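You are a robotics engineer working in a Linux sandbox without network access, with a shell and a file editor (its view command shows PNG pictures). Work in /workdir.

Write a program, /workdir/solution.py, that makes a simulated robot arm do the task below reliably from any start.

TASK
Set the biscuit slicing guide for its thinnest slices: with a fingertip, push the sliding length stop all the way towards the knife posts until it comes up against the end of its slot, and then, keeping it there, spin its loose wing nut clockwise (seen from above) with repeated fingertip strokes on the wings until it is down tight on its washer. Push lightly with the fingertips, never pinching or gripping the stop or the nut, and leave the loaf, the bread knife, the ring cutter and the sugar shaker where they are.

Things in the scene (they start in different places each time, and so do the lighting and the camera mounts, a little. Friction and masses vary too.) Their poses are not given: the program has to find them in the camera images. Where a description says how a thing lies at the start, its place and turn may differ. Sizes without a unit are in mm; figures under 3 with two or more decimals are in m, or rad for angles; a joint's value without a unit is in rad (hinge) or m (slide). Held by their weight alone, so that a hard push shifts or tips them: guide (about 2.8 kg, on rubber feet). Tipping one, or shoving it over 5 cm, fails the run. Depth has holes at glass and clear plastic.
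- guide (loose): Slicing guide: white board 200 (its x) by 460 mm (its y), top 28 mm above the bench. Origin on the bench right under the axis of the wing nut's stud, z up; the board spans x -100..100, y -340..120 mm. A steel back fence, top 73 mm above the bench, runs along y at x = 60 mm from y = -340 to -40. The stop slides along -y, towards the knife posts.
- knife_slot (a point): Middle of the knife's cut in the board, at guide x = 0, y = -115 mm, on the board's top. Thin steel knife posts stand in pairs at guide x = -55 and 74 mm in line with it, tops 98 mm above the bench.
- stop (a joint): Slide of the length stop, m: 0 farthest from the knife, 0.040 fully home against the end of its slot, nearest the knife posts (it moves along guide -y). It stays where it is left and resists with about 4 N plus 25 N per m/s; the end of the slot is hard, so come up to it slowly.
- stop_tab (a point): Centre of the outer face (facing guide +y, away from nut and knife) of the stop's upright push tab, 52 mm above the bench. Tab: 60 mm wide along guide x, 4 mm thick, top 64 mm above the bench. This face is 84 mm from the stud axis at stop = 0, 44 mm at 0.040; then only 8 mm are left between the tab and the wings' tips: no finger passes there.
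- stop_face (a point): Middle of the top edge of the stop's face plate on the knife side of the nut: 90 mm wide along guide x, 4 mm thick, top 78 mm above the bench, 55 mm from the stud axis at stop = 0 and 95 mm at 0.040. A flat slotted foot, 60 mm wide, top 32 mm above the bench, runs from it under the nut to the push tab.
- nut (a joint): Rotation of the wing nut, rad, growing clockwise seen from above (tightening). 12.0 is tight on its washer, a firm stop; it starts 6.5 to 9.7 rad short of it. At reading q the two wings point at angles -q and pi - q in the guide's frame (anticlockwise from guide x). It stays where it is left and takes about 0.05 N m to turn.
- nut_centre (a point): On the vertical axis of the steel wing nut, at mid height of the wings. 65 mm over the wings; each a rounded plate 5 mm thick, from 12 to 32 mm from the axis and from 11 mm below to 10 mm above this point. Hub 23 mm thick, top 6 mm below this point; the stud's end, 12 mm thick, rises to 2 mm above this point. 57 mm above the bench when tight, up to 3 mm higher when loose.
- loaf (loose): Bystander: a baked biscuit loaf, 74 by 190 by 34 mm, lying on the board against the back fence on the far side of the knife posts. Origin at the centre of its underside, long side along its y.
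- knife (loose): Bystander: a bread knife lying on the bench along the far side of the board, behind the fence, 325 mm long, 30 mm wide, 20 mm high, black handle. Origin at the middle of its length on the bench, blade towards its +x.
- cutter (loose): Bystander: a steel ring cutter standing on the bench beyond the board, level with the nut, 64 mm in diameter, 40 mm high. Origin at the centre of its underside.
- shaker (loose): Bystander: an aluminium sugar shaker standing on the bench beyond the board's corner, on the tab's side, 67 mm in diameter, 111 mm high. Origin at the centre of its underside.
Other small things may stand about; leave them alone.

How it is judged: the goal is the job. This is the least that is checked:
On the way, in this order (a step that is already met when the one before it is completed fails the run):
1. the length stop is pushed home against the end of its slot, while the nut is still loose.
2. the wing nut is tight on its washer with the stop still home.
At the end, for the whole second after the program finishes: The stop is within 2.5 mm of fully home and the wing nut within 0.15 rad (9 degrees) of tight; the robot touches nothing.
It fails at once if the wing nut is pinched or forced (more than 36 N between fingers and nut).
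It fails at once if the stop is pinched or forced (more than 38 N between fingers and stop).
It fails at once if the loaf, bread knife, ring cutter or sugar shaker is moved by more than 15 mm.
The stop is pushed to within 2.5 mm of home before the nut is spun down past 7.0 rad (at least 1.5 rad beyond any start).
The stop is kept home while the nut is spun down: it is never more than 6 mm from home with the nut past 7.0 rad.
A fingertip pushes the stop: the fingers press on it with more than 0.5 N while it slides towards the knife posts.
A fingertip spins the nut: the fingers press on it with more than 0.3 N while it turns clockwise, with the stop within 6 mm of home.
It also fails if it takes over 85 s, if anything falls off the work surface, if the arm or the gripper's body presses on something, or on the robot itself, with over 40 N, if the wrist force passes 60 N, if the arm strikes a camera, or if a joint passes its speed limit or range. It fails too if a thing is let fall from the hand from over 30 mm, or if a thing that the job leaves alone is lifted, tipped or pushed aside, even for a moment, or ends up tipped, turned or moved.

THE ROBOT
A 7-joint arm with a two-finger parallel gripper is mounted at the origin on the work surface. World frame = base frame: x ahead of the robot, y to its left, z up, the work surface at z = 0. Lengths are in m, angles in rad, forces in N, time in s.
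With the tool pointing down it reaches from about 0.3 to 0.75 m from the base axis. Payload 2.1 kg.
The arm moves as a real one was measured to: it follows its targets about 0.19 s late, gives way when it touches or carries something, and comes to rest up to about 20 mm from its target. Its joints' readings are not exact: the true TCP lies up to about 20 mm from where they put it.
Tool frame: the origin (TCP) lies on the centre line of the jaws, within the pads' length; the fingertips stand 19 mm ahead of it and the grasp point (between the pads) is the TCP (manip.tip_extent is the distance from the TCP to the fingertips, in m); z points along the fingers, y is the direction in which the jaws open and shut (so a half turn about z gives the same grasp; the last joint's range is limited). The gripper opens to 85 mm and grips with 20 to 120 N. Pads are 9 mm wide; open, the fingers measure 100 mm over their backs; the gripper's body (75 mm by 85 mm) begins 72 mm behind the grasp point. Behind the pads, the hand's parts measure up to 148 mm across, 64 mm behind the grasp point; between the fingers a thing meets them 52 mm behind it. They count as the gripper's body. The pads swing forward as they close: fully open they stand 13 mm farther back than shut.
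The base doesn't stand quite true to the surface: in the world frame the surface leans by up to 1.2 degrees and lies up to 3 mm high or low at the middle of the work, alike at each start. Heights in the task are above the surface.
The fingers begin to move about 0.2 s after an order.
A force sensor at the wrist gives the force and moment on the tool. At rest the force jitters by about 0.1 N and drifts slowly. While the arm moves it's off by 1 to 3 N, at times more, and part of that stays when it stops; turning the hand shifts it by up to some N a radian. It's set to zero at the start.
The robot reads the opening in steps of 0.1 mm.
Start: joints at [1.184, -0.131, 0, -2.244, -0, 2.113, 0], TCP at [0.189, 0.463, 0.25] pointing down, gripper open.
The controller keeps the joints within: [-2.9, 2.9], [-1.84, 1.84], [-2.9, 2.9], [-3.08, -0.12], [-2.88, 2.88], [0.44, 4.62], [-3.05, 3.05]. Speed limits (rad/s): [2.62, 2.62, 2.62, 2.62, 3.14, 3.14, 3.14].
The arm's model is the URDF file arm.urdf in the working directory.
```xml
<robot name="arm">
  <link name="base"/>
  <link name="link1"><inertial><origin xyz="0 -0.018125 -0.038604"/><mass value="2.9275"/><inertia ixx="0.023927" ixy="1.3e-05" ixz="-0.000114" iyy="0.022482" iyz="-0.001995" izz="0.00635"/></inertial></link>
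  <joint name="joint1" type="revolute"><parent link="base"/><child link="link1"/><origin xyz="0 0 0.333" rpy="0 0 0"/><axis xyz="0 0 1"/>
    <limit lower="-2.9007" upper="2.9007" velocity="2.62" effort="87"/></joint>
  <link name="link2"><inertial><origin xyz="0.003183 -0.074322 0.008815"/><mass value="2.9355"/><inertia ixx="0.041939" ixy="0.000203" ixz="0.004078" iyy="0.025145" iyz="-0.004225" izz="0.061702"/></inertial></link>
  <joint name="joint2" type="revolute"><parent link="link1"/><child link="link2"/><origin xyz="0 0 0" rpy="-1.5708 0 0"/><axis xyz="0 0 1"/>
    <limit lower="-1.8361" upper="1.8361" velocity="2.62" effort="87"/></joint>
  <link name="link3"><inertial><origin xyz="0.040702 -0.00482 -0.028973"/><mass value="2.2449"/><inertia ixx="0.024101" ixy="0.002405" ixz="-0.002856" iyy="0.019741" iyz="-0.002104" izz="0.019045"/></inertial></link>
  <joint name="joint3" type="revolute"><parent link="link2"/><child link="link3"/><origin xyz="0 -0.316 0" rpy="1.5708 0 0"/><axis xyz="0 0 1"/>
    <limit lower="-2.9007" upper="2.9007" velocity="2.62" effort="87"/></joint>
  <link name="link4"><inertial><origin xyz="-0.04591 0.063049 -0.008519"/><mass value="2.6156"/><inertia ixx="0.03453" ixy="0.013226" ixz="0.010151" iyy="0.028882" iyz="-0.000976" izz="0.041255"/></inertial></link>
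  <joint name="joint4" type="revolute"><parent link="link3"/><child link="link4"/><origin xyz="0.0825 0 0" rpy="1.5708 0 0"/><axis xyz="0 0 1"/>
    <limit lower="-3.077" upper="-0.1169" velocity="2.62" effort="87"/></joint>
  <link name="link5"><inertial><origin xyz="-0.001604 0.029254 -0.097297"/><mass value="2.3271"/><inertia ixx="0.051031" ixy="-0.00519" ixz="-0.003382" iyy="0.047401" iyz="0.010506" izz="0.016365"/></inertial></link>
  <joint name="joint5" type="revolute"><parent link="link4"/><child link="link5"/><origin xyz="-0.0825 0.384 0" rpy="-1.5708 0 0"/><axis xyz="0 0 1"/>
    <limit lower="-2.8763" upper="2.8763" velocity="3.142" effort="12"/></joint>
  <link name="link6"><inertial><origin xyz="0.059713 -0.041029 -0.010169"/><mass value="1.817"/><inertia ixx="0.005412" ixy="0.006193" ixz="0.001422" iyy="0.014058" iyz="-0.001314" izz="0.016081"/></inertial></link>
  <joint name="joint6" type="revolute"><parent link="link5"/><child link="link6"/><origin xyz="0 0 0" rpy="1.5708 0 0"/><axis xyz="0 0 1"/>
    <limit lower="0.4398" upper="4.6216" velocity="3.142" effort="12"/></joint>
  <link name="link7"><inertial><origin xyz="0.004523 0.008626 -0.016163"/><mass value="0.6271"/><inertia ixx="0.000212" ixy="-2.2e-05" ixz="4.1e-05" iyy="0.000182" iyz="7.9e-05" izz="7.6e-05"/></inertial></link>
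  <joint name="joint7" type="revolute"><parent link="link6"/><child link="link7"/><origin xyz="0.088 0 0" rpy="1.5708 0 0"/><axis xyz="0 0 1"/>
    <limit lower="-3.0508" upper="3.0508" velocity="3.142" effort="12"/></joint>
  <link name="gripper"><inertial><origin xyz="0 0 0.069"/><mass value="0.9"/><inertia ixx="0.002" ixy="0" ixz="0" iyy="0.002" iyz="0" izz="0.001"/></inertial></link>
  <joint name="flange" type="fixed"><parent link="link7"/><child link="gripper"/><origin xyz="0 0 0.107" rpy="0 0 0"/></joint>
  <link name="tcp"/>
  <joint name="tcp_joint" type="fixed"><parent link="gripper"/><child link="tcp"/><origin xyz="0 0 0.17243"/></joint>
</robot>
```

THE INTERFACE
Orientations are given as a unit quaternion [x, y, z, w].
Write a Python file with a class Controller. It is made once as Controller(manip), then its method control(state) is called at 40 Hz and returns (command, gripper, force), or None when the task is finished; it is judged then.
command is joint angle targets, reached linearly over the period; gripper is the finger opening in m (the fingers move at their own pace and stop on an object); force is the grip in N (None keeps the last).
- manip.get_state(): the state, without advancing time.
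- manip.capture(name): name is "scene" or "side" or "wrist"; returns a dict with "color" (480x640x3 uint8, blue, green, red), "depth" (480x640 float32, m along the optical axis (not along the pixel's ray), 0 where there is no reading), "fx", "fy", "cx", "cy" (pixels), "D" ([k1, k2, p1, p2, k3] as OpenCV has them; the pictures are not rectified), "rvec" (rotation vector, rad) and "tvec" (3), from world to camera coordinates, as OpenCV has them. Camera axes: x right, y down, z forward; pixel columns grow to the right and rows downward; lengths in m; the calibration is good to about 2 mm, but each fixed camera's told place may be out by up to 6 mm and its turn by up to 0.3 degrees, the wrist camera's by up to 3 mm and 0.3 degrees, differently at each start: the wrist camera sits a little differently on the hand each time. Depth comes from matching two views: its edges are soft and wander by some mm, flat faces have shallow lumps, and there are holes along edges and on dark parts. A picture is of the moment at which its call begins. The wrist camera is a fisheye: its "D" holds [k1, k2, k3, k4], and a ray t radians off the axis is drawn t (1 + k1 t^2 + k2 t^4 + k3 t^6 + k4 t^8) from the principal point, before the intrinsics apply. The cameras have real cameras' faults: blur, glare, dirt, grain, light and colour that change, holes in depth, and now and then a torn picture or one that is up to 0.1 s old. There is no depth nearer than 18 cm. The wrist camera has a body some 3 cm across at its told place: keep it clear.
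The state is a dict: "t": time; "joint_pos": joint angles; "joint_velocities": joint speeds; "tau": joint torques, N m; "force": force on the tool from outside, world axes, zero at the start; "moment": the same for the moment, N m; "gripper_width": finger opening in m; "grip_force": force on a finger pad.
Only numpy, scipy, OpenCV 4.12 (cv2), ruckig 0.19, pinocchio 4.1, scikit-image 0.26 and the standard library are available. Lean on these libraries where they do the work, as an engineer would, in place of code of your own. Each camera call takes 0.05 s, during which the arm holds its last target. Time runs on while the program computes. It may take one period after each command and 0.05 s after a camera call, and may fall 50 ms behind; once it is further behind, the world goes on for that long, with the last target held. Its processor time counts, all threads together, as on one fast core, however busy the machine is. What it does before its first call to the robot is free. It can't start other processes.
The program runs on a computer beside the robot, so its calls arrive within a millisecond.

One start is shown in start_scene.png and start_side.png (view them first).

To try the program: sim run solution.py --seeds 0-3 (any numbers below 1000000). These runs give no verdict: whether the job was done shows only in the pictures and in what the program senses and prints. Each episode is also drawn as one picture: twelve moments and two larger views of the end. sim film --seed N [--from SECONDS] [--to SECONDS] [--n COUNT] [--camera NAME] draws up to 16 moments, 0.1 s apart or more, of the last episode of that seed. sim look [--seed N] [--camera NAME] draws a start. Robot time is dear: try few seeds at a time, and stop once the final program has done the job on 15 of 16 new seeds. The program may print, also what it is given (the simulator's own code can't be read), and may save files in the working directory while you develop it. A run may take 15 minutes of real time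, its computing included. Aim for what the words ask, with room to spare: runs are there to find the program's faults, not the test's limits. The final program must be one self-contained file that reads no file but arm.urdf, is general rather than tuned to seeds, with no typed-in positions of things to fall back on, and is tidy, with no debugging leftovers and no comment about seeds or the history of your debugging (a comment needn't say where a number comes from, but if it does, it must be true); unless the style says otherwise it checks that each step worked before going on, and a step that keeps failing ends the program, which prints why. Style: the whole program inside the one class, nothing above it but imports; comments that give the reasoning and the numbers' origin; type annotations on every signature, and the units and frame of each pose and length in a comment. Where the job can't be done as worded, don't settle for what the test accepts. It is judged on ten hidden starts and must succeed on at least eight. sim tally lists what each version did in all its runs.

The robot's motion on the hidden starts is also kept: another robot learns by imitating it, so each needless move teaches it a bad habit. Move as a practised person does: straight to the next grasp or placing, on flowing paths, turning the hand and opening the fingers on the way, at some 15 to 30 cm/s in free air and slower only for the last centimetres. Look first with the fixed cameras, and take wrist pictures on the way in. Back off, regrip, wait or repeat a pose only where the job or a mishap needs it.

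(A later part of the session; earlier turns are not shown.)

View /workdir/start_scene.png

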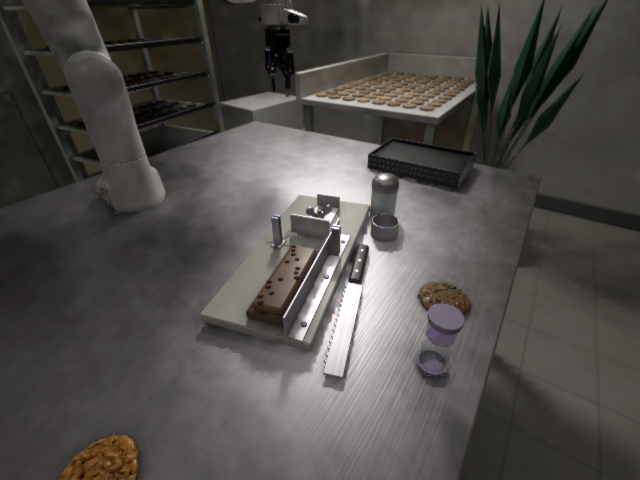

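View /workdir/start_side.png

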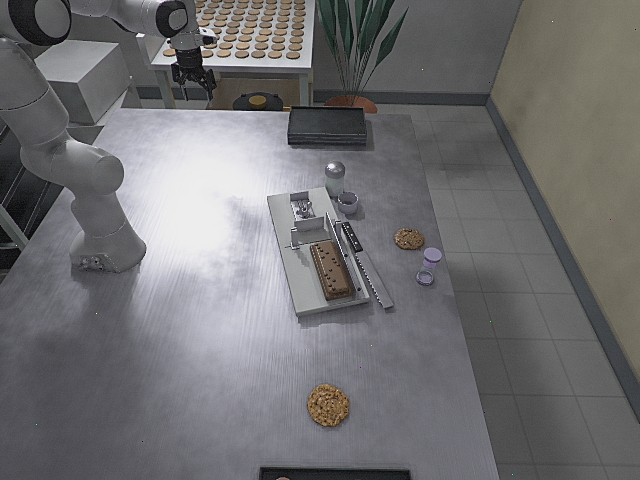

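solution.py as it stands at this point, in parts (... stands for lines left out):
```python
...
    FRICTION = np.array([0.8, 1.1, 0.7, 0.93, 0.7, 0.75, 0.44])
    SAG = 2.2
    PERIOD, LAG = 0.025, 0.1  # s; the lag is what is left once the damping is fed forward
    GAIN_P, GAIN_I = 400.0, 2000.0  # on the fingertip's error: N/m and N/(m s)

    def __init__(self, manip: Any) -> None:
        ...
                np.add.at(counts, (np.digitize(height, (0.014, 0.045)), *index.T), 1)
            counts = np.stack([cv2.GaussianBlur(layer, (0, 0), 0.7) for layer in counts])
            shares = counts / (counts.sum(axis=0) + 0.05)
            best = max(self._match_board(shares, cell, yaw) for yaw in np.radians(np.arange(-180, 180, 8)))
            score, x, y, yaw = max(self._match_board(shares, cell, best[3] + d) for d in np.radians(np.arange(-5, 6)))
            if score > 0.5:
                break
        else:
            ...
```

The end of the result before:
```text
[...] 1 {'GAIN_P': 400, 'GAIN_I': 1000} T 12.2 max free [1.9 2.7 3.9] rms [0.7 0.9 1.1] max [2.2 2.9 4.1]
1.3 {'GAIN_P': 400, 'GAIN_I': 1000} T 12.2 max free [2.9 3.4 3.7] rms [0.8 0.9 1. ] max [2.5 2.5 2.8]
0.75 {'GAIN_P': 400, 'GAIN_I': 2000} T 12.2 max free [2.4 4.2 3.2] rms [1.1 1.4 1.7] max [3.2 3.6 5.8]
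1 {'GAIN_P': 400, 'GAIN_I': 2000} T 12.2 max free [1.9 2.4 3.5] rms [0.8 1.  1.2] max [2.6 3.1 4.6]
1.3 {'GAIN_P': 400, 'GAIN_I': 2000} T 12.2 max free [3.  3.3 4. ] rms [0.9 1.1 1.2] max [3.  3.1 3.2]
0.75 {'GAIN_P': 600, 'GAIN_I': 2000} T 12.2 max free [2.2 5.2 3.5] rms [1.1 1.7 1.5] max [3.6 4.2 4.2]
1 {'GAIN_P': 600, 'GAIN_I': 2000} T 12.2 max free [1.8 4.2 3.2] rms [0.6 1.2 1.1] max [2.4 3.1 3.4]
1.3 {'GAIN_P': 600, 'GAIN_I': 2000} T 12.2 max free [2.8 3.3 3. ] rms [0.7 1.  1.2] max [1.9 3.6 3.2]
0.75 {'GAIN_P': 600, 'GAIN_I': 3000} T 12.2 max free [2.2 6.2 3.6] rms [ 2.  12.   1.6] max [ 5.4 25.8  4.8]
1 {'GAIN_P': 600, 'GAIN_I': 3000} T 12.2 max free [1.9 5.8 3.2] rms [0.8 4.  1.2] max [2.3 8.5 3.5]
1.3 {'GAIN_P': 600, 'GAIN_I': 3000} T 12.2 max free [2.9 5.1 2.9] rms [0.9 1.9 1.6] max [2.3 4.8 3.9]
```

```bash
cd /workdir; cat > dev/offc.py <<'E'
import sys,time,pickle,glob,numpy as np,cv2; sys.path.insert(0,'.')
from solution import Controller
np.set_printoptions(precision=3,suppress=True,linewidth=200)
class M:
    tip_extent=.019
    def get_state(s): return dict(joint_pos=np.zeros(7))
    def capture(s,n): return s.c[n]
ims=[]
for f in sorted(glob.glob('data/start_*'))+sorted(glob.glob('data/ex_*')):
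    d=pickle.load(open(f,'rb')); m=M(); m.c=d if isinstance(d,dict) else dict(scene=d[3][0],side=d[3][1])
    C=Controller(m); L=[]; o=C._match_board
    def w(*a): r=o(*a); L.append((r,a[0])); return r
    C._match_board=w; C._find_guide(); print(C.origin,np.degrees(np.arctan2(C.axes[1,0],C.axes[0,0])),C.axes[:,2],np.array([l[0][0] for l in L[-11:]]),np.sort([l[0][0] for l in L[:45]])[::-1][:5])
    ims.append((np.moveaxis(L[-1][1],0,-1)*255).astype(np.uint8)[50:220,40:170])
cv2.imwrite('pics/a.png',cv2.resize(np.vstack([np.hstack(ims[:4]),np.hstack(ims[4:8])]),None,fx=3,fy=3,interpolation=0))
E
OMP_NUM_THREADS=1 python dev/offc.py
```

View /workdir/pics/a.png

```text
[ 0.528 -0.012 -0.001] 0.0026825364828650285 [ 0.009 -0.01   1.   ] [0.701 0.723 0.746 0.766 0.783 0.795 0.801 0.8   0.797 0.803 0.768] [0.795 0.719 0.714 0.645 0.644]
[0.621 0.219 0.001] 34.00228029344389 [ 0.013 -0.008  1.   ] [0.73  0.745 0.754 0.757 0.754 0.746 0.733 0.717 0.702 0.687 0.671] [0.746 0.663 0.662 0.624 0.593]
[ 0.424  0.099 -0.   ] 15.001694029164435 [ 0.011 -0.004  1.   ] [0.637 0.662 0.687 0.712 0.738 0.759 0.773 0.78  0.78  0.773 0.759] [0.759 0.696 0.693 0.596 0.579]
[0.415 0.183 0.006] 17.002878399456375 [ 0.012 -0.007  1.   ] [0.767 0.778 0.782 0.775 0.763 0.744 0.723 0.701 0.681 0.662 0.644] [0.744 0.706 0.704 0.593 0.584]
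[0.462 0.065 0.005] -20.99848994169504 [ 0.014 -0.009  1.   ] [0.726 0.744 0.759 0.771 0.776 0.775 0.769 0.759 0.746 0.731 0.714] [0.775 0.67  0.668 0.659 0.636]
[ 0.528 -0.012 -0.001] 0.0026720732199080467 [ 0.009 -0.01   1.   ] [0.702 0.725 0.747 0.768 0.784 0.796 0.802 0.802 0.798 0.804 0.769] [0.796 0.719 0.713 0.647 0.647]
[0.567 0.053 0.008] -23.998553572011975 [ 0.016 -0.01   1.   ] [0.803 0.809 0.806 0.797 0.785 0.769 0.75  0.731 0.711 0.693 0.676] [0.769 0.762 0.725 0.63  0.629]
[0.621 0.219 0.001] 34.002231712889234 [ 0.012 -0.008  1.   ] [0.73  0.746 0.754 0.757 0.754 0.746 0.734 0.718 0.703 0.688 0.673] [0.746 0.663 0.662 0.627 0.594]
```

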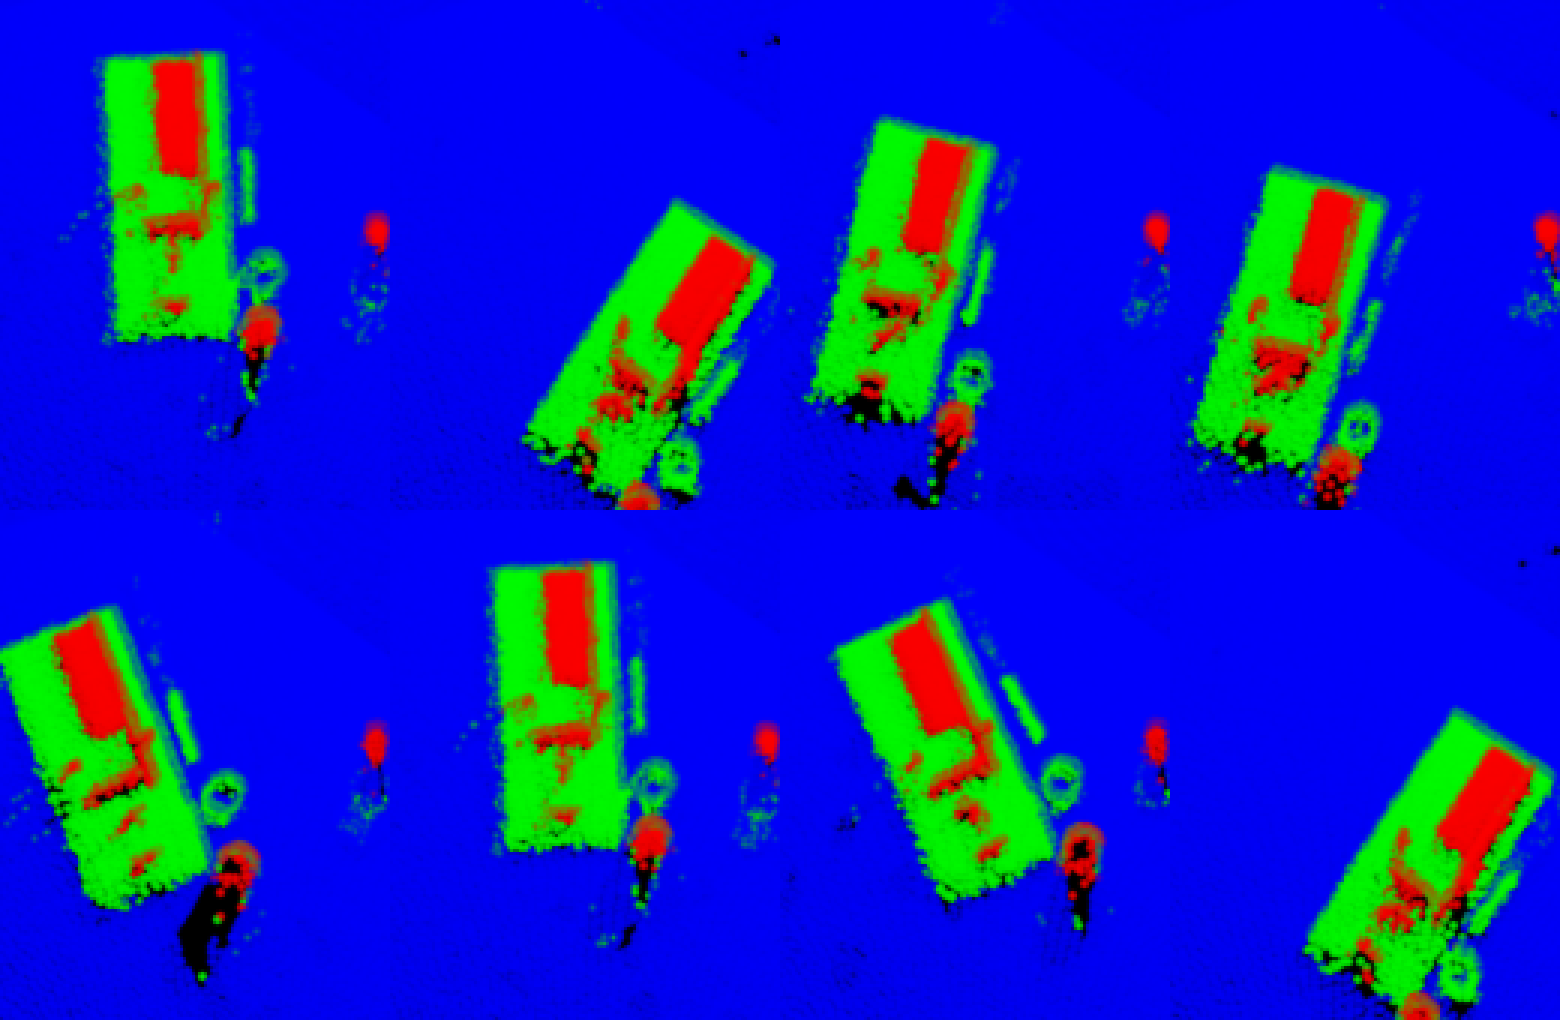

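```bash
cd /workdir; python - <<'E'
s=open('solution.py').read()
s=s.replace('''            best = max(self._match_board(shares, cell, yaw) for yaw in np.radians(np.arange(-180, 180, 8)))
            score, x, y, yaw = max(self._match_board(shares, cell, best[3] + d) for d in np.radians(np.arange(-5, 6)))
''','''            yaw = max(self._match_board(shares, cell, yaw) for yaw in np.radians(np.arange(-180, 180, 8)))[3]
            # The centroid of the peak is steadier than its top, which favours the map's own axes.
            yaws = yaw + np.radians(np.arange(-7, 8))
            scores = np.array([self._match_board(shares, cell, yaw)[0] for yaw in yaws])
            yaw = np.average(yaws, weights=np.maximum(scores - scores.max() + 0.04, 0.0))
            score, x, y, _ = self._match_board(shares, cell, yaw)
''').replace("400.0, 2000.0","300.0, 1000.0")
open('solution.py','w').write(s)
E
OMP_NUM_THREADS=1 python dev/offc.py | cut -c1-50
cat > dev/wrap.py <<'E'

import pickle
np.set_printoptions(precision=1,suppress=True,linewidth=200)
_B=Controller
class Controller(_B):
    def __init__(s,m):
        super().__init__(m); s.log=[]; s.pics=[]; s.key=None
    def control(s,st):
        r=super().control(st)
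        if s.key is None: s.key='%.3f_%.3f'%tuple(s.origin[:2]); s.o0=s.origin.copy(); print('key',s.key,'yaw %.1f'%np.degrees(np.arctan2(s.axes[1,0],s.axes[0,0])))
        s.log.append(dict(t=st['t'],aim=s.aim.copy(),tip=s._tip(),f=s._force(),raw=s.axes.T@st['force'],trim=s.axes.T@s.trim,st=st,o=s.origin.copy()))
        if r is None: pickle.dump((s.log,s.pics,s.axes,s.o0),open(f'data/run_{s.key}.pkl','wb'))
        return r
    def _read_picture(s,p,tip,hand):
        r=super()._read_picture(p,tip,hand); s.pics.append((p,tip,hand,s.origin_seen.copy()))
        print(' pic %.2f'%s.state['t'],s._tip()*1e3,None if r is None else (s.axes.T@(r.origin-s.o0)*1e3,'%.1f %.1f'%(np.degrees(r.wing)%180,r.tab*1e3)),(hand.T@(s._see_fingertip(p,tip,hand)-tip)*1e3)[:2])
        return r
    def _push_stop(s):
        r=yield from super()._push_stop(); print('push %.2f'%s.state['t'],r,s.aim*1e3,s._force()); return r
    def _stroke(s,w,t):
        r=yield from super()._stroke(w,t); print('stroke %.2f from %.0f'%(s.state['t'],np.degrees(w)),t and round(np.degrees(t)),'-> %.1f'%np.degrees(r[0]),r[1],s._tip()*1e3,s._force()); return r
E
cat > dev/go.sh <<'E'
cd /workdir; cat solution.py dev/wrap.py > dev/logged.py; sim run dev/logged.py --seeds $1
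E
cat > dev/show.py <<'E'
import sys,pickle,numpy as np
np.set_printoptions(precision=1,suppress=True,linewidth=200,formatter={'float':lambda x:'%6.1f'%x})
log=pickle.load(open(f'/workdir/data/run_{sys.argv[1]}.pkl','rb'))[0]; a,b,k=float(sys.argv[2]),float(sys.argv[3]),int(sys.argv[4])
for l in log[::k]:
    if a<=l['t']<=b: p=l['tip']; print('%5.2f'%l['t'],l['aim']*1e3,p*1e3,'r %.1f a %4.0f'%(np.hypot(*p[:2])*1e3,np.degrees(np.arctan2(p[1],p[0]))),l['f'],l['trim'])
E
sh dev/go.sh 0
```

```text
[ 0.537 -0.013 -0.001] -2.224054267943083 [ 0.009 
[0.621 0.219 0.001] 34.060253799134976 [ 0.013 -0.
[ 0.425  0.099 -0.   ] 14.518178735939875 [ 0.011 
[0.416 0.183 0.006] 16.84554092535559 [ 0.012 -0.0
[0.461 0.066 0.005] -20.47905529922594 [ 0.014 -0.
[ 0.537 -0.013 -0.001] -2.234053026055275 [ 0.009 
[0.567 0.053 0.008] -23.849693925312582 [ 0.016 -0
[0.621 0.219 0.001] 34.09272211608575 [ 0.012 -0.0
seed 0: ran (16.12 s, 0.09 s of it while the program computed)
  peaks (forces smoothed over 0.04 s; joint_speed as a share of its limit): {'wrist_N': 11.17, 'joint_speed': 0.24}
  printed:
    key 0.567_0.053 yaw -23.8
     pic 2.39 [-29.2  76.3 196.8] (array([19.3,  2.3,  4. ]), '60.2 68.4') [ 2.4 -2.1]
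     pic 2.47 [-19.8  74.7 191. ] (array([19.2,  2.2,  4. ]), '61.1 67.9') [ 2.4 -2.1]
     pic 2.54 [-17.9  73.1 182.6] (array([18.9,  1.8,  4.2]), '60.7 68.0') [ 2.4 -2.1]
     pic 2.62 [-18.4  72.5 174.1] (array([19.6,  2.4,  4.1]), '60.9 67.0') [ 2.4 -2.1]
     pic 2.69 [-13.3  73.2 166.8] (array([19.4,  2.3,  4.1]), '60.5 68.6') [ 2.4 -2.1]
    push 5.49 True [ 0.9 51.3 48.3] [ 0.1 10.1 -0.5]
    stroke 7.64 from -119 None -> -200.0 swept [-20.9  -4.2  56.5] [ 3.2 -2.2 -0. ]
    stroke 10.14 from -20 None -> -200.0 swept [-23.5  -6.8  55.8] [ 1.7 -1.8 -1.1]
    stroke 13.37 from -20 -148 -> -149.2 firm [-12.5 -18.9  56.3] [ 5.9 -5.7  0.7]
     pic 14.67 [  1.1  76.9 130.2] (array([20.2,  1.7,  4.4]), '32.7 43.0') [ 2.4 -2.1]
     pic 14.77 [  1.4  76.3 130.2] (array([20.6,  2.2,  4.4]), '32.5 43.3') [ 2.4 -2.1]
    The stop is home and the nut is tight.
seed 0 drawn, picture: /workdir/pics/film_10_0.png
1 run
```

View /workdir/pics/film_10_0.png

```bash
cd /workdir; python dev/show.py 0.567_0.053 0 20 3
```

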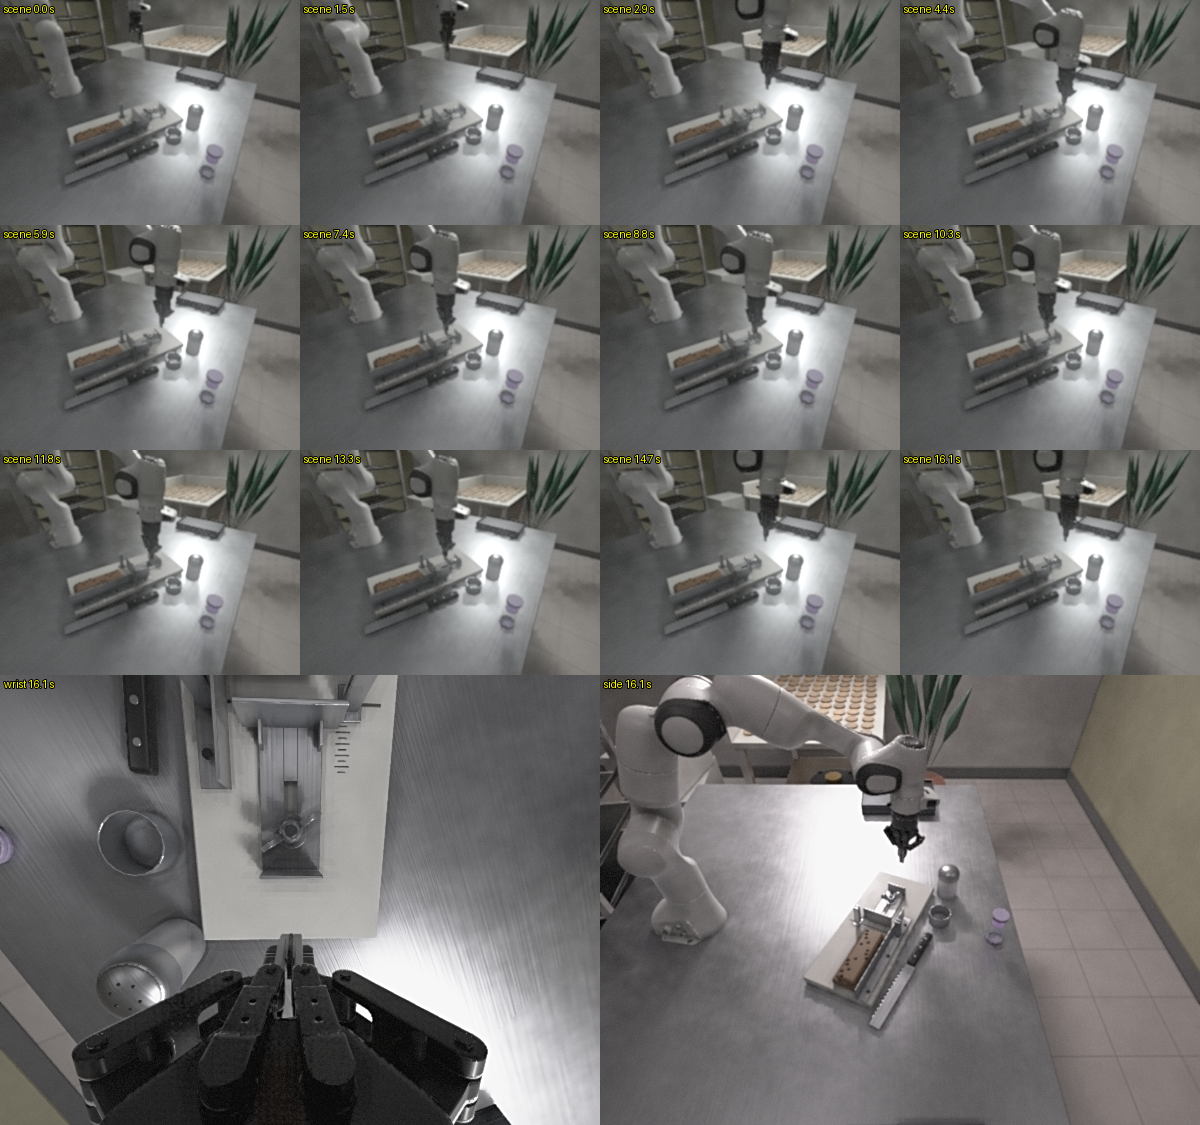

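```text
 0.00 [-515.6  222.2  211.0] [-515.9  222.2  211.0] r 561.7 a  157 [   0.0    0.0    0.0] [   0.0   -0.0    0.0]
 0.27 [-507.1  219.6  211.5] [-515.9  222.2  211.0] r 561.7 a  157 [  -0.0   -0.0    0.0] [   0.4   -0.1    0.0]
 0.34 [-498.0  216.8  212.0] [-513.4  221.8  211.1] r 559.2 a  157 [  -2.2    0.7    0.5] [   0.7   -0.2    0.0]
 0.42 [-485.6  213.0  212.6] [-503.3  219.4  211.5] r 549.1 a  156 [  -2.8   -0.1    1.0] [   0.9   -0.4    0.1]
 0.49 [-470.0  208.3  213.5] [-488.0  215.5  212.3] r 533.4 a  156 [  -0.7    0.4    0.4] [   0.9   -0.4    0.1]
 0.57 [-451.2  202.5  214.4] [-469.8  210.4  213.5] r 514.8 a  156 [  -0.7    0.8   -2.5] [   0.5   -0.5    0.1]
 0.64 [-431.2  196.4  215.4] [-450.5  204.5  214.8] r 494.7 a  156 [  -1.8    0.4   -1.0] [  -0.0   -0.5    0.0]
 0.72 [-411.1  190.3  216.4] [-431.0  198.1  216.1] r 474.4 a  155 [  -1.3    0.1    0.1] [  -0.5   -0.5   -0.0]
 0.79 [-391.0  184.2  217.3] [-412.7  192.0  217.0] r 455.2 a  155 [  -1.9   -1.8   -0.0] [  -1.0   -0.5   -0.1]
 0.87 [-371.0  178.1  218.1] [-394.9  186.1  217.6] r 436.6 a  155 [  -0.4   -1.0    0.3] [  -1.2   -0.4   -0.2]
 0.94 [-350.9  172.0  218.9] [-376.4  180.3  218.1] r 417.3 a  154 [  -0.6   -1.5   -1.4] [  -1.4   -0.4   -0.2]
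 1.02 [-330.8  165.9  219.6] [-356.6  174.3  218.4] r 396.9 a  154 [  -0.6    0.6   -0.4] [  -1.4   -0.5   -0.2]
 1.09 [-310.7  159.8  220.3] [-336.3  167.1  218.5] r 375.6 a  154 [  -1.0    0.7    0.1] [  -1.5   -0.4   -0.1]
 1.17 [-290.6  153.7  220.8] [-315.7  160.7  218.5] r 354.2 a  153 [  -0.2    0.9    0.2] [  -1.6   -0.4   -0.0]
 1.24 [-270.5  147.6  221.3] [-295.1  154.9  218.6] r 333.3 a  152 [   0.2    0.8   -0.3] [  -1.8   -0.3    0.1]
 1.32 [-250.4  141.5  221.6] [-275.0  149.4  218.8] r 312.9 a  151 [  -1.3   -0.7   -0.2] [  -2.0   -0.3    0.3]
 1.39 [-230.3  135.5  221.8] [-255.2  143.7  219.2] r 292.9 a  151 [  -0.7    1.3   -1.1] [  -2.1   -0.3    0.4]
 1.47 [-210.2  129.4  221.8] [-235.6  137.7  219.6] r 272.9 a  150 [   0.1    0.0   -0.5] [  -2.2   -0.3    0.6]
 1.54 [-190.1  123.4  221.6] [-215.9  131.5  220.1] r 252.8 a  149 [  -0.2    1.9    0.1] [  -2.3   -0.3    0.7]
 1.62 [-170.0  117.4  221.2] [-196.0  125.1  220.4] r 232.5 a  147 [  -1.3    1.1    0.9] [  -2.4   -0.3    0.8]
 1.69 [-149.9  111.5  220.5] [-176.0  118.8  220.5] r 212.3 a  146 [   0.7   -0.3    0.5] [  -2.5   -0.2    0.9]
 1.77 [-129.7  105.5  219.4] [-156.0  112.5  220.2] r 192.4 a  144 [  -0.6    2.0    0.0] [  -2.5   -0.2    1.0]
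 1.84 [-109.6   99.7  217.9] [-136.2  106.5  219.4] r 172.9 a  142 [  -0.7    0.3   -0.5] [  -2.5   -0.1    1.0]
 1.92 [ -89.6   94.0  215.6] [-116.4  100.7  218.0] r 153.9 a  139 [   1.3    0.5    0.7] [  -2.5   -0.0    1.0]
 1.99 [ -71.8   89.1  212.8] [ -96.7   95.2  215.9] r 135.7 a  135 [   1.4    0.3   -0.1] [  -2.5    0.0    1.1]
 2.07 [ -57.4   85.3  209.7] [ -77.6   90.4  213.2] r 119.1 a  131 [   1.3   -0.0   -0.1] [  -2.5    0.1    1.1]
 2.14 [ -46.2   82.5  206.5] [ -62.0   86.4  210.0] r 106.3 a  126 [   0.1   -0.3    0.6] [  -2.5    0.1    1.2]
 2.22 [ -35.9   80.0  202.6] [ -50.4   83.0  206.4] r 97.1 a  121 [   0.2   -0.5   -0.2] [  -2.4    0.1    1.2]
 2.29 [ -26.0   78.0  197.6] [ -41.4   79.9  202.7] r 90.0 a  117 [   0.4    1.0    0.8] [  -2.3    0.1    1.3]
 2.37 [ -17.0   76.5  191.0] [ -32.3   77.1  198.4] r 83.6 a  113 [  -1.0    0.6    0.3] [  -2.1    0.2    1.4]
 2.54 [  -3.4   76.9  169.1] [ -23.8   72.5  181.3] r 76.3 a  108 [  -0.2   -1.0    0.4] [  -1.3    0.6    1.4]
 2.77 [  -0.0   83.5  136.3] [  -5.5   76.0  159.1] r 76.2 a   94 [  -1.0    0.1   -0.2] [   0.5    1.6    0.2]
 2.84 [   0.0   86.2  126.4] [   1.9   80.1  150.2] r 80.2 a   89 [   1.3    0.5    0.2] [   0.5    1.8   -0.5]
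 2.92 [   0.0   89.7  115.8] [   4.5   84.6  137.2] r 84.7 a   87 [   1.0   -1.1    2.3] [   0.1    1.9   -1.2]
 2.99 [   0.0   93.2  105.1] [   2.2   89.2  120.6] r 89.2 a   89 [   0.2   -0.8    1.2] [  -0.1    1.9   -1.5]
 3.07 [   0.0   96.7   94.4] [  -0.6   94.1  103.5] r 94.1 a   90 [  -1.2   -0.1   -0.2] [  -0.1    1.7   -1.2]
 3.14 [   0.0   99.7   84.7] [  -2.4   98.4   88.6] r 98.4 a   91 [  -0.4    0.7   -1.7] [  -0.0    1.5   -0.6]
 3.22 [   0.0  100.5   77.2] [  -2.6  101.5   77.6] r 101.6 a   91 [  -0.4   -0.8   -1.4] [   0.2    1.3    0.1]
 3.29 [   0.0  100.5   69.7] [  -0.9  102.8   71.9] r 102.8 a   91 [  -0.0    0.4   -1.3] [   0.3    1.1    0.8]
 3.37 [   0.0  100.5   62.2] [   1.3  102.9   69.4] r 102.9 a   89 [   0.5   -0.8   -0.7] [   0.3    1.0    1.1]
 3.44 [   0.0  100.4   54.8] [   2.1  102.2   66.4] r 102.2 a   89 [  -0.2   -0.6    0.7] [   0.1    0.8    1.1]
 3.52 [   0.0   99.3   50.0] [   1.6  101.3   61.2] r 101.3 a   89 [   0.0    0.4   -0.1] [  -0.0    0.7    0.8]
 3.59 [   0.0   96.7   48.4] [   0.7  100.1   54.6] r 100.1 a   90 [   0.1   -0.3   -0.8] [  -0.1    0.7    0.5]
 3.67 [   0.0   93.7   48.1] [   0.3   97.1   49.8] r 97.1 a   90 [  -0.8   -0.1   -2.1] [  -0.1    0.7    0.4]
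 3.74 [   0.0   90.7   48.0] [   0.9   93.4   47.4] r 93.4 a   89 [  -0.3   -0.7   -0.5] [  -0.2    0.8    0.4]
 3.82 [   0.0   87.7   48.0] [   1.6   90.0   46.1] r 90.0 a   89 [   0.1   -0.5   -0.4] [  -0.3    0.9    0.5]
 3.89 [   0.0   84.7   48.0] [   2.2   87.2   45.8] r 87.2 a   89 [   0.3   -0.0   -0.8] [  -0.4    1.0    0.7]
 3.97 [   0.0   81.7   48.0] [   2.3   84.8   46.3] r 84.9 a   88 [  -0.2   -0.3   -1.1] [  -0.6    1.1    0.9]
 4.04 [   0.0   78.7   48.0] [   2.0   82.6   47.1] r 82.7 a   89 [  -0.4    0.4   -0.0] [  -0.8    1.2    0.9]
 4.12 [   0.0   75.7   48.0] [   1.4   80.2   47.9] r 80.2 a   89 [   0.1   -0.3   -0.1] [  -0.9    1.1    1.0]
 4.19 [   0.0   72.7   48.0] [   0.9   77.4   48.4] r 77.4 a   89 [   0.2   -0.8   -0.5] [  -1.0    1.1    0.9]
 4.27 [   0.0   69.7   48.0] [   1.0   76.9   48.4] r 76.9 a   89 [   0.3    3.1   -1.7] [  -1.0    0.9    0.9]
 4.34 [   0.0   66.7   48.0] [   1.0   76.8   48.4] r 76.8 a   89 [  -0.0    4.0   -0.1] [  -1.1    0.5    0.9]
 4.42 [   0.0   63.7   48.0] [   1.0   75.7   48.4] r 75.7 a   89 [  -0.3    4.8   -1.1] [  -1.2   -0.0    0.8]
 4.49 [   0.0   60.7   48.0] [   1.0   73.1   48.4] r 73.1 a   89 [  -0.4    5.7   -0.5] [  -1.3   -0.7    0.8]
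 4.57 [   0.0   57.7   48.0] [   1.0   69.5   48.4] r 69.5 a   89 [  -0.0    5.8   -0.7] [  -1.3   -1.3    0.8]
 4.64 [   0.0   54.7   48.0] [   1.0   65.2   48.3] r 65.2 a   89 [  -0.0    5.5   -0.2] [  -1.4   -1.8    0.8]
 4.72 [   0.0   52.4   48.0] [   1.0   60.8   48.3] r 60.8 a   89 [  -0.4    4.3    0.0] [  -1.5   -2.2    0.7]
 4.79 [   0.0   51.2   48.0] [   0.9   56.9   48.3] r 56.9 a   89 [  -0.2    4.1    0.1] [  -1.6   -2.5    0.7]
 4.87 [   0.0   50.1   48.0] [   0.9   54.6   48.3] r 54.6 a   89 [   0.4    3.9   -0.5] [  -1.6   -2.8    0.7]
 4.94 [   0.0   49.0   48.0] [   0.9   53.1   48.2] r 53.1 a   89 [   0.1    4.4    0.5] [  -1.7   -3.0    0.7]
 5.02 [   0.0   47.9   48.0] [   0.8   52.0   48.2] r 52.0 a   89 [   0.5    4.3    0.1] [  -1.8   -3.2    0.7]
 5.09 [   0.0   46.7   48.0] [   0.8   51.7   48.3] r 51.7 a   89 [   0.2    5.9   -0.9] [  -1.8   -3.4    0.6]
 5.17 [   0.0   45.6   48.0] [   0.9   51.7   48.2] r 51.7 a   89 [   0.1    5.8   -0.4] [  -1.9   -3.7    0.6]
 5.24 [   0.0   44.5   48.0] [   0.9   51.6   48.2] r 51.6 a   89 [   0.5    6.8   -0.4] [  -2.0   -4.1    0.6]
 5.32 [   0.0   43.4   48.0] [   0.9   51.5   48.2] r 51.5 a   89 [   0.3    7.7   -0.4] [  -2.0   -4.6    0.6]
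 5.39 [   0.0   42.2   48.0] [   0.9   51.4   48.3] r 51.4 a   89 [   0.2    8.8   -0.6] [  -2.1   -5.1    0.6]
 5.47 [   0.0   41.1   48.0] [   0.9   51.3   48.3] r 51.3 a   89 [   0.0    9.8   -0.7] [  -2.2   -5.8    0.6]
 5.54 [   0.9   52.3   49.7] [   0.9   51.3   48.3] r 51.3 a   89 [   0.2   10.6   -0.5] [  -0.2    0.9    0.5]
 5.62 [   0.9   54.0   54.3] [   0.7   52.9   49.2] r 52.9 a   89 [   0.1    3.3   -0.8] [  -0.2    0.8    0.5]
 5.69 [   0.9   54.3   62.7] [  -0.4   55.7   52.5] r 55.7 a   90 [   0.3   -0.3   -0.4] [  -0.2    0.7    0.5]
 5.77 [   0.9   54.3   72.5] [   0.1   58.5   59.5] r 58.5 a   90 [   0.5    0.1   -0.4] [  -0.1    0.5    0.5]
 5.84 [   1.0   53.9   79.1] [   1.2   58.9   69.2] r 58.9 a   89 [   0.7   -0.8   -0.3] [  -0.1    0.1    0.5]
 5.92 [   1.2   51.7   82.1] [   2.0   58.2   77.8] r 58.2 a   88 [   0.1   -0.4    1.9] [  -0.1   -0.2    0.5]
 5.99 [   1.9   46.2   83.0] [   3.1   55.9   82.4] r 56.0 a   87 [  -0.1    1.4    1.1] [  -0.2   -0.5    0.4]
 6.07 [   2.9   37.3   83.0] [   4.2   50.3   83.5] r 50.5 a   85 [  -0.5    0.6   -0.0] [  -0.4   -0.7    0.4]
 6.14 [   4.2   26.2   83.0] [   4.9   40.7   82.5] r 40.9 a   83 [  -0.7   -0.1   -0.7] [  -0.6   -0.7    0.4]
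 6.22 [   5.5   15.0   83.0] [   5.6   28.4   81.2] r 29.0 a   79 [  -0.2   -1.6   -0.3] [  -0.8   -0.6    0.5]
 6.29 [   6.8    3.8   83.0] [   6.2   16.3   80.6] r 17.5 a   69 [  -0.4   -2.1   -0.1] [  -0.9   -0.5    0.6]
 6.37 [   8.1   -6.9   83.0] [   6.8    5.6   80.9] r 8.8 a   39 [  -0.2   -0.1   -0.0] [  -0.9   -0.3    0.8]
 6.44 [   9.0  -14.8   82.9] [   7.7   -4.3   81.8] r 8.8 a  -29 [  -0.1    0.8   -1.3] [  -0.9   -0.2    0.9]
 6.52 [   9.5  -19.2   81.5] [   8.2  -12.8   82.9] r 15.2 a  -57 [   0.1   -0.6   -0.3] [  -0.9   -0.2    1.0]
 6.59 [   9.7  -20.7   77.5] [   8.3  -18.1   83.0] r 19.9 a  -66 [   0.3   -0.7    0.5] [  -0.8   -0.2    0.9]
 6.67 [   9.7  -20.9   70.3] [   7.8  -20.3   80.4] r 21.8 a  -69 [   1.0    0.6    1.0] [  -0.7   -0.2    0.8]
 6.74 [   9.6  -20.9   62.9] [   7.6  -20.7   74.1] r 22.1 a  -70 [   1.2    1.0    1.6] [  -0.6   -0.2    0.7]
 6.82 [   8.6  -21.2   58.0] [   7.9  -20.8   65.4] r 22.3 a  -69 [   0.6    0.4   -0.5] [  -0.4   -0.2    0.7]
 6.89 [   5.2  -22.1   56.3] [   8.1  -21.0   57.7] r 22.5 a  -69 [   1.2    0.9    0.2] [  -0.3   -0.2    0.8]
 6.97 [   0.8  -22.6   56.0] [   6.9  -21.5   54.0] r 22.6 a  -72 [   0.9    1.4   -0.9] [  -0.3   -0.2    0.9]
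 7.04 [  -3.7  -22.4   56.0] [   3.5  -21.9   53.6] r 22.2 a  -81 [   0.7    0.5   -0.4] [  -0.4   -0.3    1.1]
 7.12 [  -8.0  -21.2   56.0] [  -0.2  -21.3   54.7] r 21.3 a  -90 [   2.9    0.5   -2.2] [  -0.5   -0.3    1.3]
 7.19 [ -12.0  -19.2   56.0] [  -2.7  -20.4   55.6] r 20.6 a  -98 [   3.7    0.6   -1.2] [  -0.7   -0.4    1.3]
 7.27 [ -15.6  -16.4   56.0] [  -5.6  -19.2   56.1] r 20.0 a -106 [   3.7    0.4   -1.8] [  -1.1   -0.5    1.3]
 7.34 [ -18.5  -13.0   56.0] [  -9.1  -17.4   56.5] r 19.6 a -118 [   4.5   -0.0   -0.6] [  -1.5   -0.5    1.3]
 7.42 [ -20.7   -9.1   56.0] [ -12.7  -14.8   56.8] r 19.5 a -131 [   3.4   -0.6    0.3] [  -1.9   -0.5    1.2]
 7.49 [ -22.2   -4.9   56.0] [ -15.8  -11.2   56.8] r 19.4 a -145 [   2.3   -0.9    0.1] [  -2.2   -0.4    1.2]
 7.57 [ -22.9   -1.9   56.0] [ -18.6   -7.3   56.6] r 20.0 a -159 [   3.1   -1.2    0.2] [  -2.5   -0.4    1.1]
 7.64 [ -22.9   -1.7   56.2] [ -20.9   -4.2   56.5] r 21.3 a -169 [   3.2   -2.2   -0.0] [  -0.9   -0.1    0.9]
 7.72 [ -22.8   -3.2   58.5] [ -20.8   -3.6   56.6] r 21.1 a -170 [   2.9   -1.4   -0.3] [  -1.1    0.0    0.9]
 7.79 [ -22.8   -4.5   64.4] [ -20.3   -4.1   57.5] r 20.7 a -169 [   0.9    0.6   -0.9] [  -1.2    0.2    0.9]
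 7.87 [ -22.7   -4.5   73.2] [ -20.4   -4.3   61.2] r 20.9 a -168 [   0.8    1.0   -1.1] [  -1.4    0.2    0.9]
 7.94 [ -22.3   -4.3   79.5] [ -22.1   -3.9   68.7] r 22.5 a -170 [  -0.5    1.5   -0.2] [  -1.5    0.2    1.0]
 8.02 [ -20.0   -3.5   82.3] [ -23.0   -3.4   77.2] r 23.2 a -172 [  -0.5   -0.9    0.9] [  -1.5    0.1    1.1]
 8.09 [ -14.5   -1.5   83.0] [ -22.1   -2.7   82.7] r 22.3 a -173 [  -0.3   -0.2    0.7] [  -1.5    0.0    1.0]
 8.17 [  -5.8    1.7   83.0] [ -19.2   -1.3   84.6] r 19.2 a -176 [  -0.6   -0.5    0.3] [  -1.3   -0.1    0.9]
 8.24 [   4.7    5.5   83.0] [ -12.7    0.8   84.2] r 12.7 a  176 [  -0.4    0.3    0.0] [  -1.1   -0.1    0.8]
 8.32 [  12.9    8.5   83.0] [  -2.5    4.0   83.2] r 4.7 a  122 [   0.5    0.1   -0.9] [  -0.8   -0.1    0.8]
 8.39 [  17.9   10.3   82.0] [   9.4    7.8   82.7] r 12.2 a   40 [   0.9   -0.9    0.4] [  -0.6   -0.1    0.8]
 8.47 [  19.8   11.0   78.8] [  18.4   10.9   82.4] r 21.4 a   31 [   0.4    0.1   -0.2] [  -0.7   -0.2    0.8]
 8.54 [  20.1   11.1   72.1] [  22.5   12.7   80.8] r 25.8 a   29 [   0.4    0.7    0.5] [  -0.9   -0.3    0.8]
 8.62 [  20.2   11.1   64.6] [  21.9   12.2   75.2] r 25.1 a   29 [   0.0    0.5   -0.2] [  -1.1   -0.4    0.7]
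 8.69 [  20.5   10.4   58.8] [  20.4   11.2   66.4] r 23.3 a   29 [  -0.1   -0.6   -0.8] [  -1.1   -0.4    0.7]
 8.77 [  21.4    7.7   56.5] [  18.9   10.1   58.0] r 21.4 a   28 [   0.1    0.6   -0.9] [  -1.1   -0.4    0.9]
 8.84 [  22.4    3.4   56.0] [  18.8    8.3   53.7] r 20.5 a   24 [  -1.3    0.9   -2.2] [  -0.9   -0.4    1.1]
 8.92 [  22.6   -1.1   56.0] [  20.8    4.8   53.4] r 21.4 a   13 [  -1.7    1.1   -1.5] [  -0.8   -0.3    1.3]
 8.99 [  22.0   -5.5   56.0] [  21.8    1.9   54.5] r 21.9 a    5 [  -2.6    2.9   -1.7] [  -0.7   -0.4    1.5]
 9.07 [  20.4   -9.8   56.0] [  21.8    0.4   55.3] r 21.8 a    1 [  -1.3    3.7   -2.1] [  -0.7   -0.7    1.5]
 9.14 [  18.1  -13.6   56.0] [  21.1   -1.7   55.6] r 21.2 a   -4 [  -0.8    4.2   -2.5] [  -0.6   -1.1    1.6]
 9.22 [  15.1  -16.9   56.0] [  19.5   -4.9   55.2] r 20.1 a  -14 [  -0.4    5.1   -2.1] [  -0.7   -1.7    1.6]
 9.29 [  11.4  -19.6   56.0] [  17.8   -8.5   55.6] r 19.7 a  -26 [   0.6    5.5   -1.6] [  -0.8   -2.2    1.7]
 9.37 [   7.4  -21.4   56.0] [  16.1  -12.9   56.4] r 20.6 a  -39 [   1.0    4.5   -1.3] [  -1.0   -2.7    1.7]
 9.44 [   3.0  -22.5   56.0] [  13.3  -17.6   57.1] r 22.0 a  -53 [   1.4    2.9   -0.2] [  -1.3   -3.0    1.6]
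 9.52 [  -1.5  -22.6   56.0] [   9.3  -20.9   57.4] r 22.9 a  -66 [   1.9    2.3   -0.5] [  -1.6   -3.2    1.5]
 9.59 [  -5.9  -21.9   56.0] [   5.4  -22.1   57.5] r 22.7 a  -76 [   3.6    2.2   -1.1] [  -2.0   -3.2    1.4]
 9.67 [ -10.1  -20.3   56.0] [   1.1  -22.0   57.5] r 22.0 a  -87 [   4.8    1.2   -0.3] [  -2.5   -3.2    1.3]
 9.74 [ -13.9  -17.9   56.0] [  -3.6  -21.2   57.4] r 21.5 a -100 [   3.4    0.3   -0.4] [  -2.9   -3.2    1.1]
 9.82 [ -17.2  -14.8   56.0] [  -8.5  -20.2   57.1] r 22.0 a -113 [   2.9    0.0   -0.1] [  -3.2   -3.2    1.1]
 9.89 [ -19.8  -11.1   56.0] [ -13.3  -18.7   56.7] r 22.9 a -125 [   2.0   -1.2   -0.1] [  -3.4   -3.0    1.0]
 9.97 [ -21.6   -7.0   56.0] [ -17.4  -16.1   56.3] r 23.7 a -137 [   1.1   -1.0   -0.8] [  -3.6   -2.7    1.0]
10.04 [ -22.7   -2.9   56.0] [ -20.1  -12.1   56.0] r 23.5 a -149 [   1.0   -0.9   -0.6] [  -3.7   -2.4    1.0]
10.12 [ -22.9   -1.5   56.0] [ -23.0   -8.0   55.8] r 24.3 a -161 [   1.5   -1.9   -0.9] [  -3.7   -2.1    1.0]
10.19 [ -22.9   -2.5   57.4] [ -23.6   -5.2   55.9] r 24.1 a -168 [   1.0   -1.0   -0.8] [  -0.6    0.1    0.8]
10.27 [ -22.8   -4.2   62.0] [ -23.1   -5.3   56.3] r 23.7 a -167 [  -0.4   -1.1   -1.3] [  -0.6    0.3    0.8]
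10.34 [ -22.7   -4.5   70.3] [ -21.7   -5.3   59.3] r 22.4 a -166 [  -0.5   -0.5   -1.8] [  -0.6    0.5    0.9]
10.42 [ -22.6   -4.5   77.8] [ -21.6   -4.5   66.1] r 22.1 a -168 [  -0.8   -0.1   -2.2] [  -0.7    0.5    1.0]
10.49 [ -21.0   -3.9   81.6] [ -22.0   -3.3   75.4] r 22.3 a -171 [  -0.2    1.7    1.2] [  -0.8    0.5    1.0]
10.57 [ -16.7   -2.3   82.9] [ -21.3   -2.6   82.2] r 21.5 a -173 [  -0.0   -0.0    1.9] [  -0.8    0.4    1.0]
10.64 [  -9.0    0.5   83.0] [ -19.4   -1.5   84.8] r 19.4 a -176 [   0.0   -0.2    0.0] [  -0.8    0.2    0.8]
10.72 [   1.3    4.2   83.0] [ -14.6    0.3   84.6] r 14.6 a  179 [  -0.2   -0.1    0.5] [  -0.6    0.2    0.7]
10.79 [  10.6    7.6   83.0] [  -5.8    3.1   83.2] r 6.5 a  152 [  -1.6   -1.2   -0.5] [  -0.4    0.1    0.6]
10.87 [  16.6    9.8   82.5] [   5.9    6.8   82.2] r 9.0 a   49 [   0.0   -0.5   -1.4] [  -0.2    0.1    0.7]
10.94 [  19.4   10.8   80.2] [  16.3   10.3   82.0] r 19.3 a   32 [   2.0    0.9   -0.4] [  -0.2    0.1    0.7]
11.02 [  20.1   11.1   74.6] [  22.4   12.7   81.4] r 25.8 a   30 [   0.9    0.9    0.2] [  -0.4   -0.1    0.7]
11.09 [  20.1   11.1   67.1] [  22.8   12.8   77.5] r 26.1 a   29 [  -0.2    0.5    1.2] [  -0.7   -0.2    0.7]
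11.17 [  20.3   10.8   60.4] [  21.5   11.9   69.6] r 24.6 a   29 [  -2.6    0.0    0.9] [  -0.8   -0.3    0.7]
11.24 [  21.0    8.9   57.0] [  19.7   10.7   60.8] r 22.4 a   29 [  -3.3    0.6   -0.6] [  -0.8   -0.3    0.7]
11.32 [  22.2    4.9   56.1] [  18.9    9.3   54.7] r 21.0 a   26 [  -2.7    0.2   -1.1] [  -0.7   -0.3    0.9]
11.39 [  22.6    0.4   56.0] [  20.2    6.2   53.2] r 21.1 a   17 [  -2.5    0.9   -1.0] [  -0.6   -0.2    1.2]
11.47 [  22.3   -4.1   56.0] [  21.2    3.2   53.9] r 21.4 a    9 [  -3.5    3.2   -2.5] [  -0.5   -0.3    1.4]
11.54 [  21.0   -8.4   56.0] [  21.3    1.7   54.8] r 21.3 a    5 [  -2.8    4.1   -2.7] [  -0.4   -0.5    1.5]
11.62 [  19.0  -12.4   56.0] [  20.9   -0.2   55.1] r 20.9 a   -1 [  -2.5    4.9   -2.2] [  -0.3   -1.0    1.5]
11.69 [  16.2  -15.9   56.0] [  19.7   -3.3   54.9] r 20.0 a  -10 [  -2.1    5.3   -1.1] [  -0.3   -1.6    1.6]
11.77 [  12.7  -18.8   56.0] [  18.2   -6.9   55.1] r 19.4 a  -21 [  -1.1    5.0   -0.6] [  -0.3   -2.2    1.7]
11.84 [   8.8  -20.9   56.0] [  17.0  -11.2   56.1] r 20.3 a  -33 [  -0.6    4.0   -0.5] [  -0.5   -2.7    1.7]
11.92 [   4.5  -22.2   56.0] [  14.9  -16.2   57.1] r 22.1 a  -47 [   0.9    2.8   -0.4] [  -0.8   -3.1    1.7]
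11.99 [  -0.0  -22.7   56.0] [  11.3  -20.6   57.6] r 23.5 a  -61 [   1.2    2.3   -0.5] [  -1.2   -3.2    1.6]
12.07 [  -4.2  -22.2   56.0] [   7.0  -22.5   57.7] r 23.5 a  -73 [   1.5    2.2   -1.1] [  -1.6   -3.3    1.4]
12.14 [  -6.0  -21.8   56.0] [   2.7  -22.5   57.6] r 22.7 a  -83 [   2.7    1.9   -0.5] [  -2.0   -3.3    1.3]
12.22 [  -7.1  -21.5   56.0] [  -1.0  -22.2   57.5] r 22.2 a  -93 [   1.4    1.2    0.4] [  -2.4   -3.2    1.2]
12.29 [  -8.1  -21.1   56.0] [  -2.5  -22.4   57.3] r 22.6 a  -96 [   1.4    1.0    0.5] [  -2.7   -3.2    1.1]
12.37 [  -9.2  -20.7   56.0] [  -3.9  -22.9   57.1] r 23.2 a -100 [   1.4    0.9    0.5] [  -3.0   -3.1    1.0]
12.44 [ -10.2  -20.2   56.0] [  -5.2  -23.1   56.8] r 23.6 a -103 [   0.7    0.5    0.7] [  -3.3   -2.9    0.9]
12.52 [ -11.2  -19.7   56.0] [  -6.7  -22.8   56.6] r 23.7 a -106 [   0.8    0.7    0.8] [  -3.6   -2.8    0.9]
12.59 [ -12.1  -19.1   56.0] [  -8.2  -22.1   56.5] r 23.6 a -110 [   1.0    0.5    0.7] [  -3.8   -2.6    0.8]
12.67 [ -13.1  -18.5   56.0] [  -9.7  -21.1   56.4] r 23.3 a -115 [   0.8   -0.0    0.9] [  -3.9   -2.5    0.8]
12.74 [ -14.0  -17.8   56.0] [ -11.1  -20.3   56.2] r 23.1 a -119 [   1.0   -0.6    0.7] [  -4.1   -2.3    0.8]
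12.82 [ -14.8  -17.1   56.0] [ -12.0  -19.7   56.2] r 23.1 a -121 [   2.3   -1.0    0.5] [  -4.2   -2.2    0.8]
12.89 [ -15.7  -16.3   56.0] [ -11.9  -19.8   56.3] r 23.2 a -121 [   2.6   -1.1    0.0] [  -4.4   -2.0    0.7]
12.97 [ -16.5  -15.5   56.0] [ -12.1  -19.7   56.3] r 23.1 a -121 [   3.1   -1.4    0.1] [  -4.6   -1.8    0.7]
13.04 [ -17.2  -14.7   56.0] [ -12.1  -19.6   56.3] r 23.0 a -122 [   3.9   -2.2    0.3] [  -4.9   -1.6    0.7]
13.12 [ -17.9  -13.8   56.0] [ -12.2  -19.4   56.3] r 22.9 a -122 [   4.2   -2.7    0.2] [  -5.2   -1.2    0.7]
13.19 [ -18.6  -12.9   56.0] [ -12.3  -19.2   56.3] r 22.8 a -123 [   4.7   -3.5    0.4] [  -5.6   -0.9    0.7]
13.27 [ -19.2  -12.0   56.0] [ -12.4  -19.1   56.3] r 22.8 a -123 [   5.0   -4.5    0.4] [  -6.1   -0.5    0.6]
13.34 [ -19.8  -11.0   56.0] [ -12.5  -18.9   56.3] r 22.7 a -123 [   5.8   -5.6    0.5] [  -6.5    0.0    0.6]
13.42 [ -11.7  -19.4   57.6] [ -12.6  -18.7   56.3] r 22.6 a -124 [   6.2   -6.3    0.8] [  -0.2    0.0    0.8]
13.49 [ -10.3  -20.4   62.3] [ -11.0  -19.8   57.1] r 22.7 a -119 [   1.7   -2.8   -1.1] [  -0.3    0.0    0.8]
13.57 [ -10.0  -20.5   70.6] [  -8.6  -22.6   60.2] r 24.2 a -111 [  -2.7    1.1   -1.2] [  -0.4    0.2    0.8]
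13.64 [ -10.0  -20.2   78.7] [  -6.7  -23.6   66.9] r 24.5 a -106 [  -1.8   -0.5   -2.1] [  -0.6    0.4    0.8]
13.72 [  -9.8  -18.1   83.4] [  -6.7  -22.4   76.0] r 23.4 a -107 [  -1.9    0.7    0.1] [  -0.9    0.6    0.8]
13.79 [  -9.2  -12.2   87.1] [  -7.6  -19.7   82.9] r 21.1 a -111 [  -2.4   -1.0    1.8] [  -1.1    0.7    0.8]
13.87 [  -8.2   -3.0   91.6] [  -9.0  -14.2   86.7] r 16.8 a -122 [  -2.4   -1.8    0.4] [  -1.2    0.7    0.7]
13.94 [  -7.1    7.0   96.5] [ -10.1   -5.3   90.0] r 11.4 a -152 [  -2.6   -1.5   -0.5] [  -1.1    0.6    0.7]
14.02 [  -6.1   17.1  101.5] [  -9.8    5.4   94.3] r 11.2 a  151 [  -3.5   -0.1    1.4] [  -0.9    0.5    0.7]
14.09 [  -5.0   27.1  106.4] [  -8.0   15.6   99.2] r 17.5 a  117 [  -2.7    1.3    1.2] [  -0.8    0.3    0.8]
14.17 [  -4.0   37.2  111.4] [  -5.8   25.0  104.2] r 25.6 a  103 [  -2.2    1.3    0.6] [  -0.7    0.2    0.8]
14.24 [  -2.9   47.2  116.3] [  -3.8   34.0  109.4] r 34.2 a   96 [  -1.9   -0.1   -0.3] [  -0.7    0.2    0.9]
14.32 [  -1.9   57.3  121.3] [  -2.3   43.2  114.5] r 43.3 a   93 [  -1.8    0.3    0.5] [  -0.8    0.2    0.9]
14.39 [  -0.9   66.1  125.6] [  -1.4   53.1  119.6] r 53.1 a   91 [  -1.6    0.1    0.2] [  -0.9    0.3    0.9]
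14.47 [  -0.3   71.9  128.5] [  -0.7   63.2  124.5] r 63.2 a   91 [  -1.6    1.2   -0.5] [  -0.9    0.3    0.9]
14.54 [  -0.0   74.6  129.8] [   0.1   71.4  128.1] r 71.4 a   90 [  -1.8    1.9    0.9] [  -1.0    0.3    0.8]
14.62 [   0.0   75.0  130.0] [   0.7   76.0  130.0] r 76.0 a   89 [  -1.5    1.0    0.4] [  -1.0    0.2    0.8]
14.74 [   0.0   75.0  130.0] [   1.3   76.4  130.2] r 76.5 a   89 [  -1.7    1.1    0.3] [  -1.2   -0.0    0.8]
```

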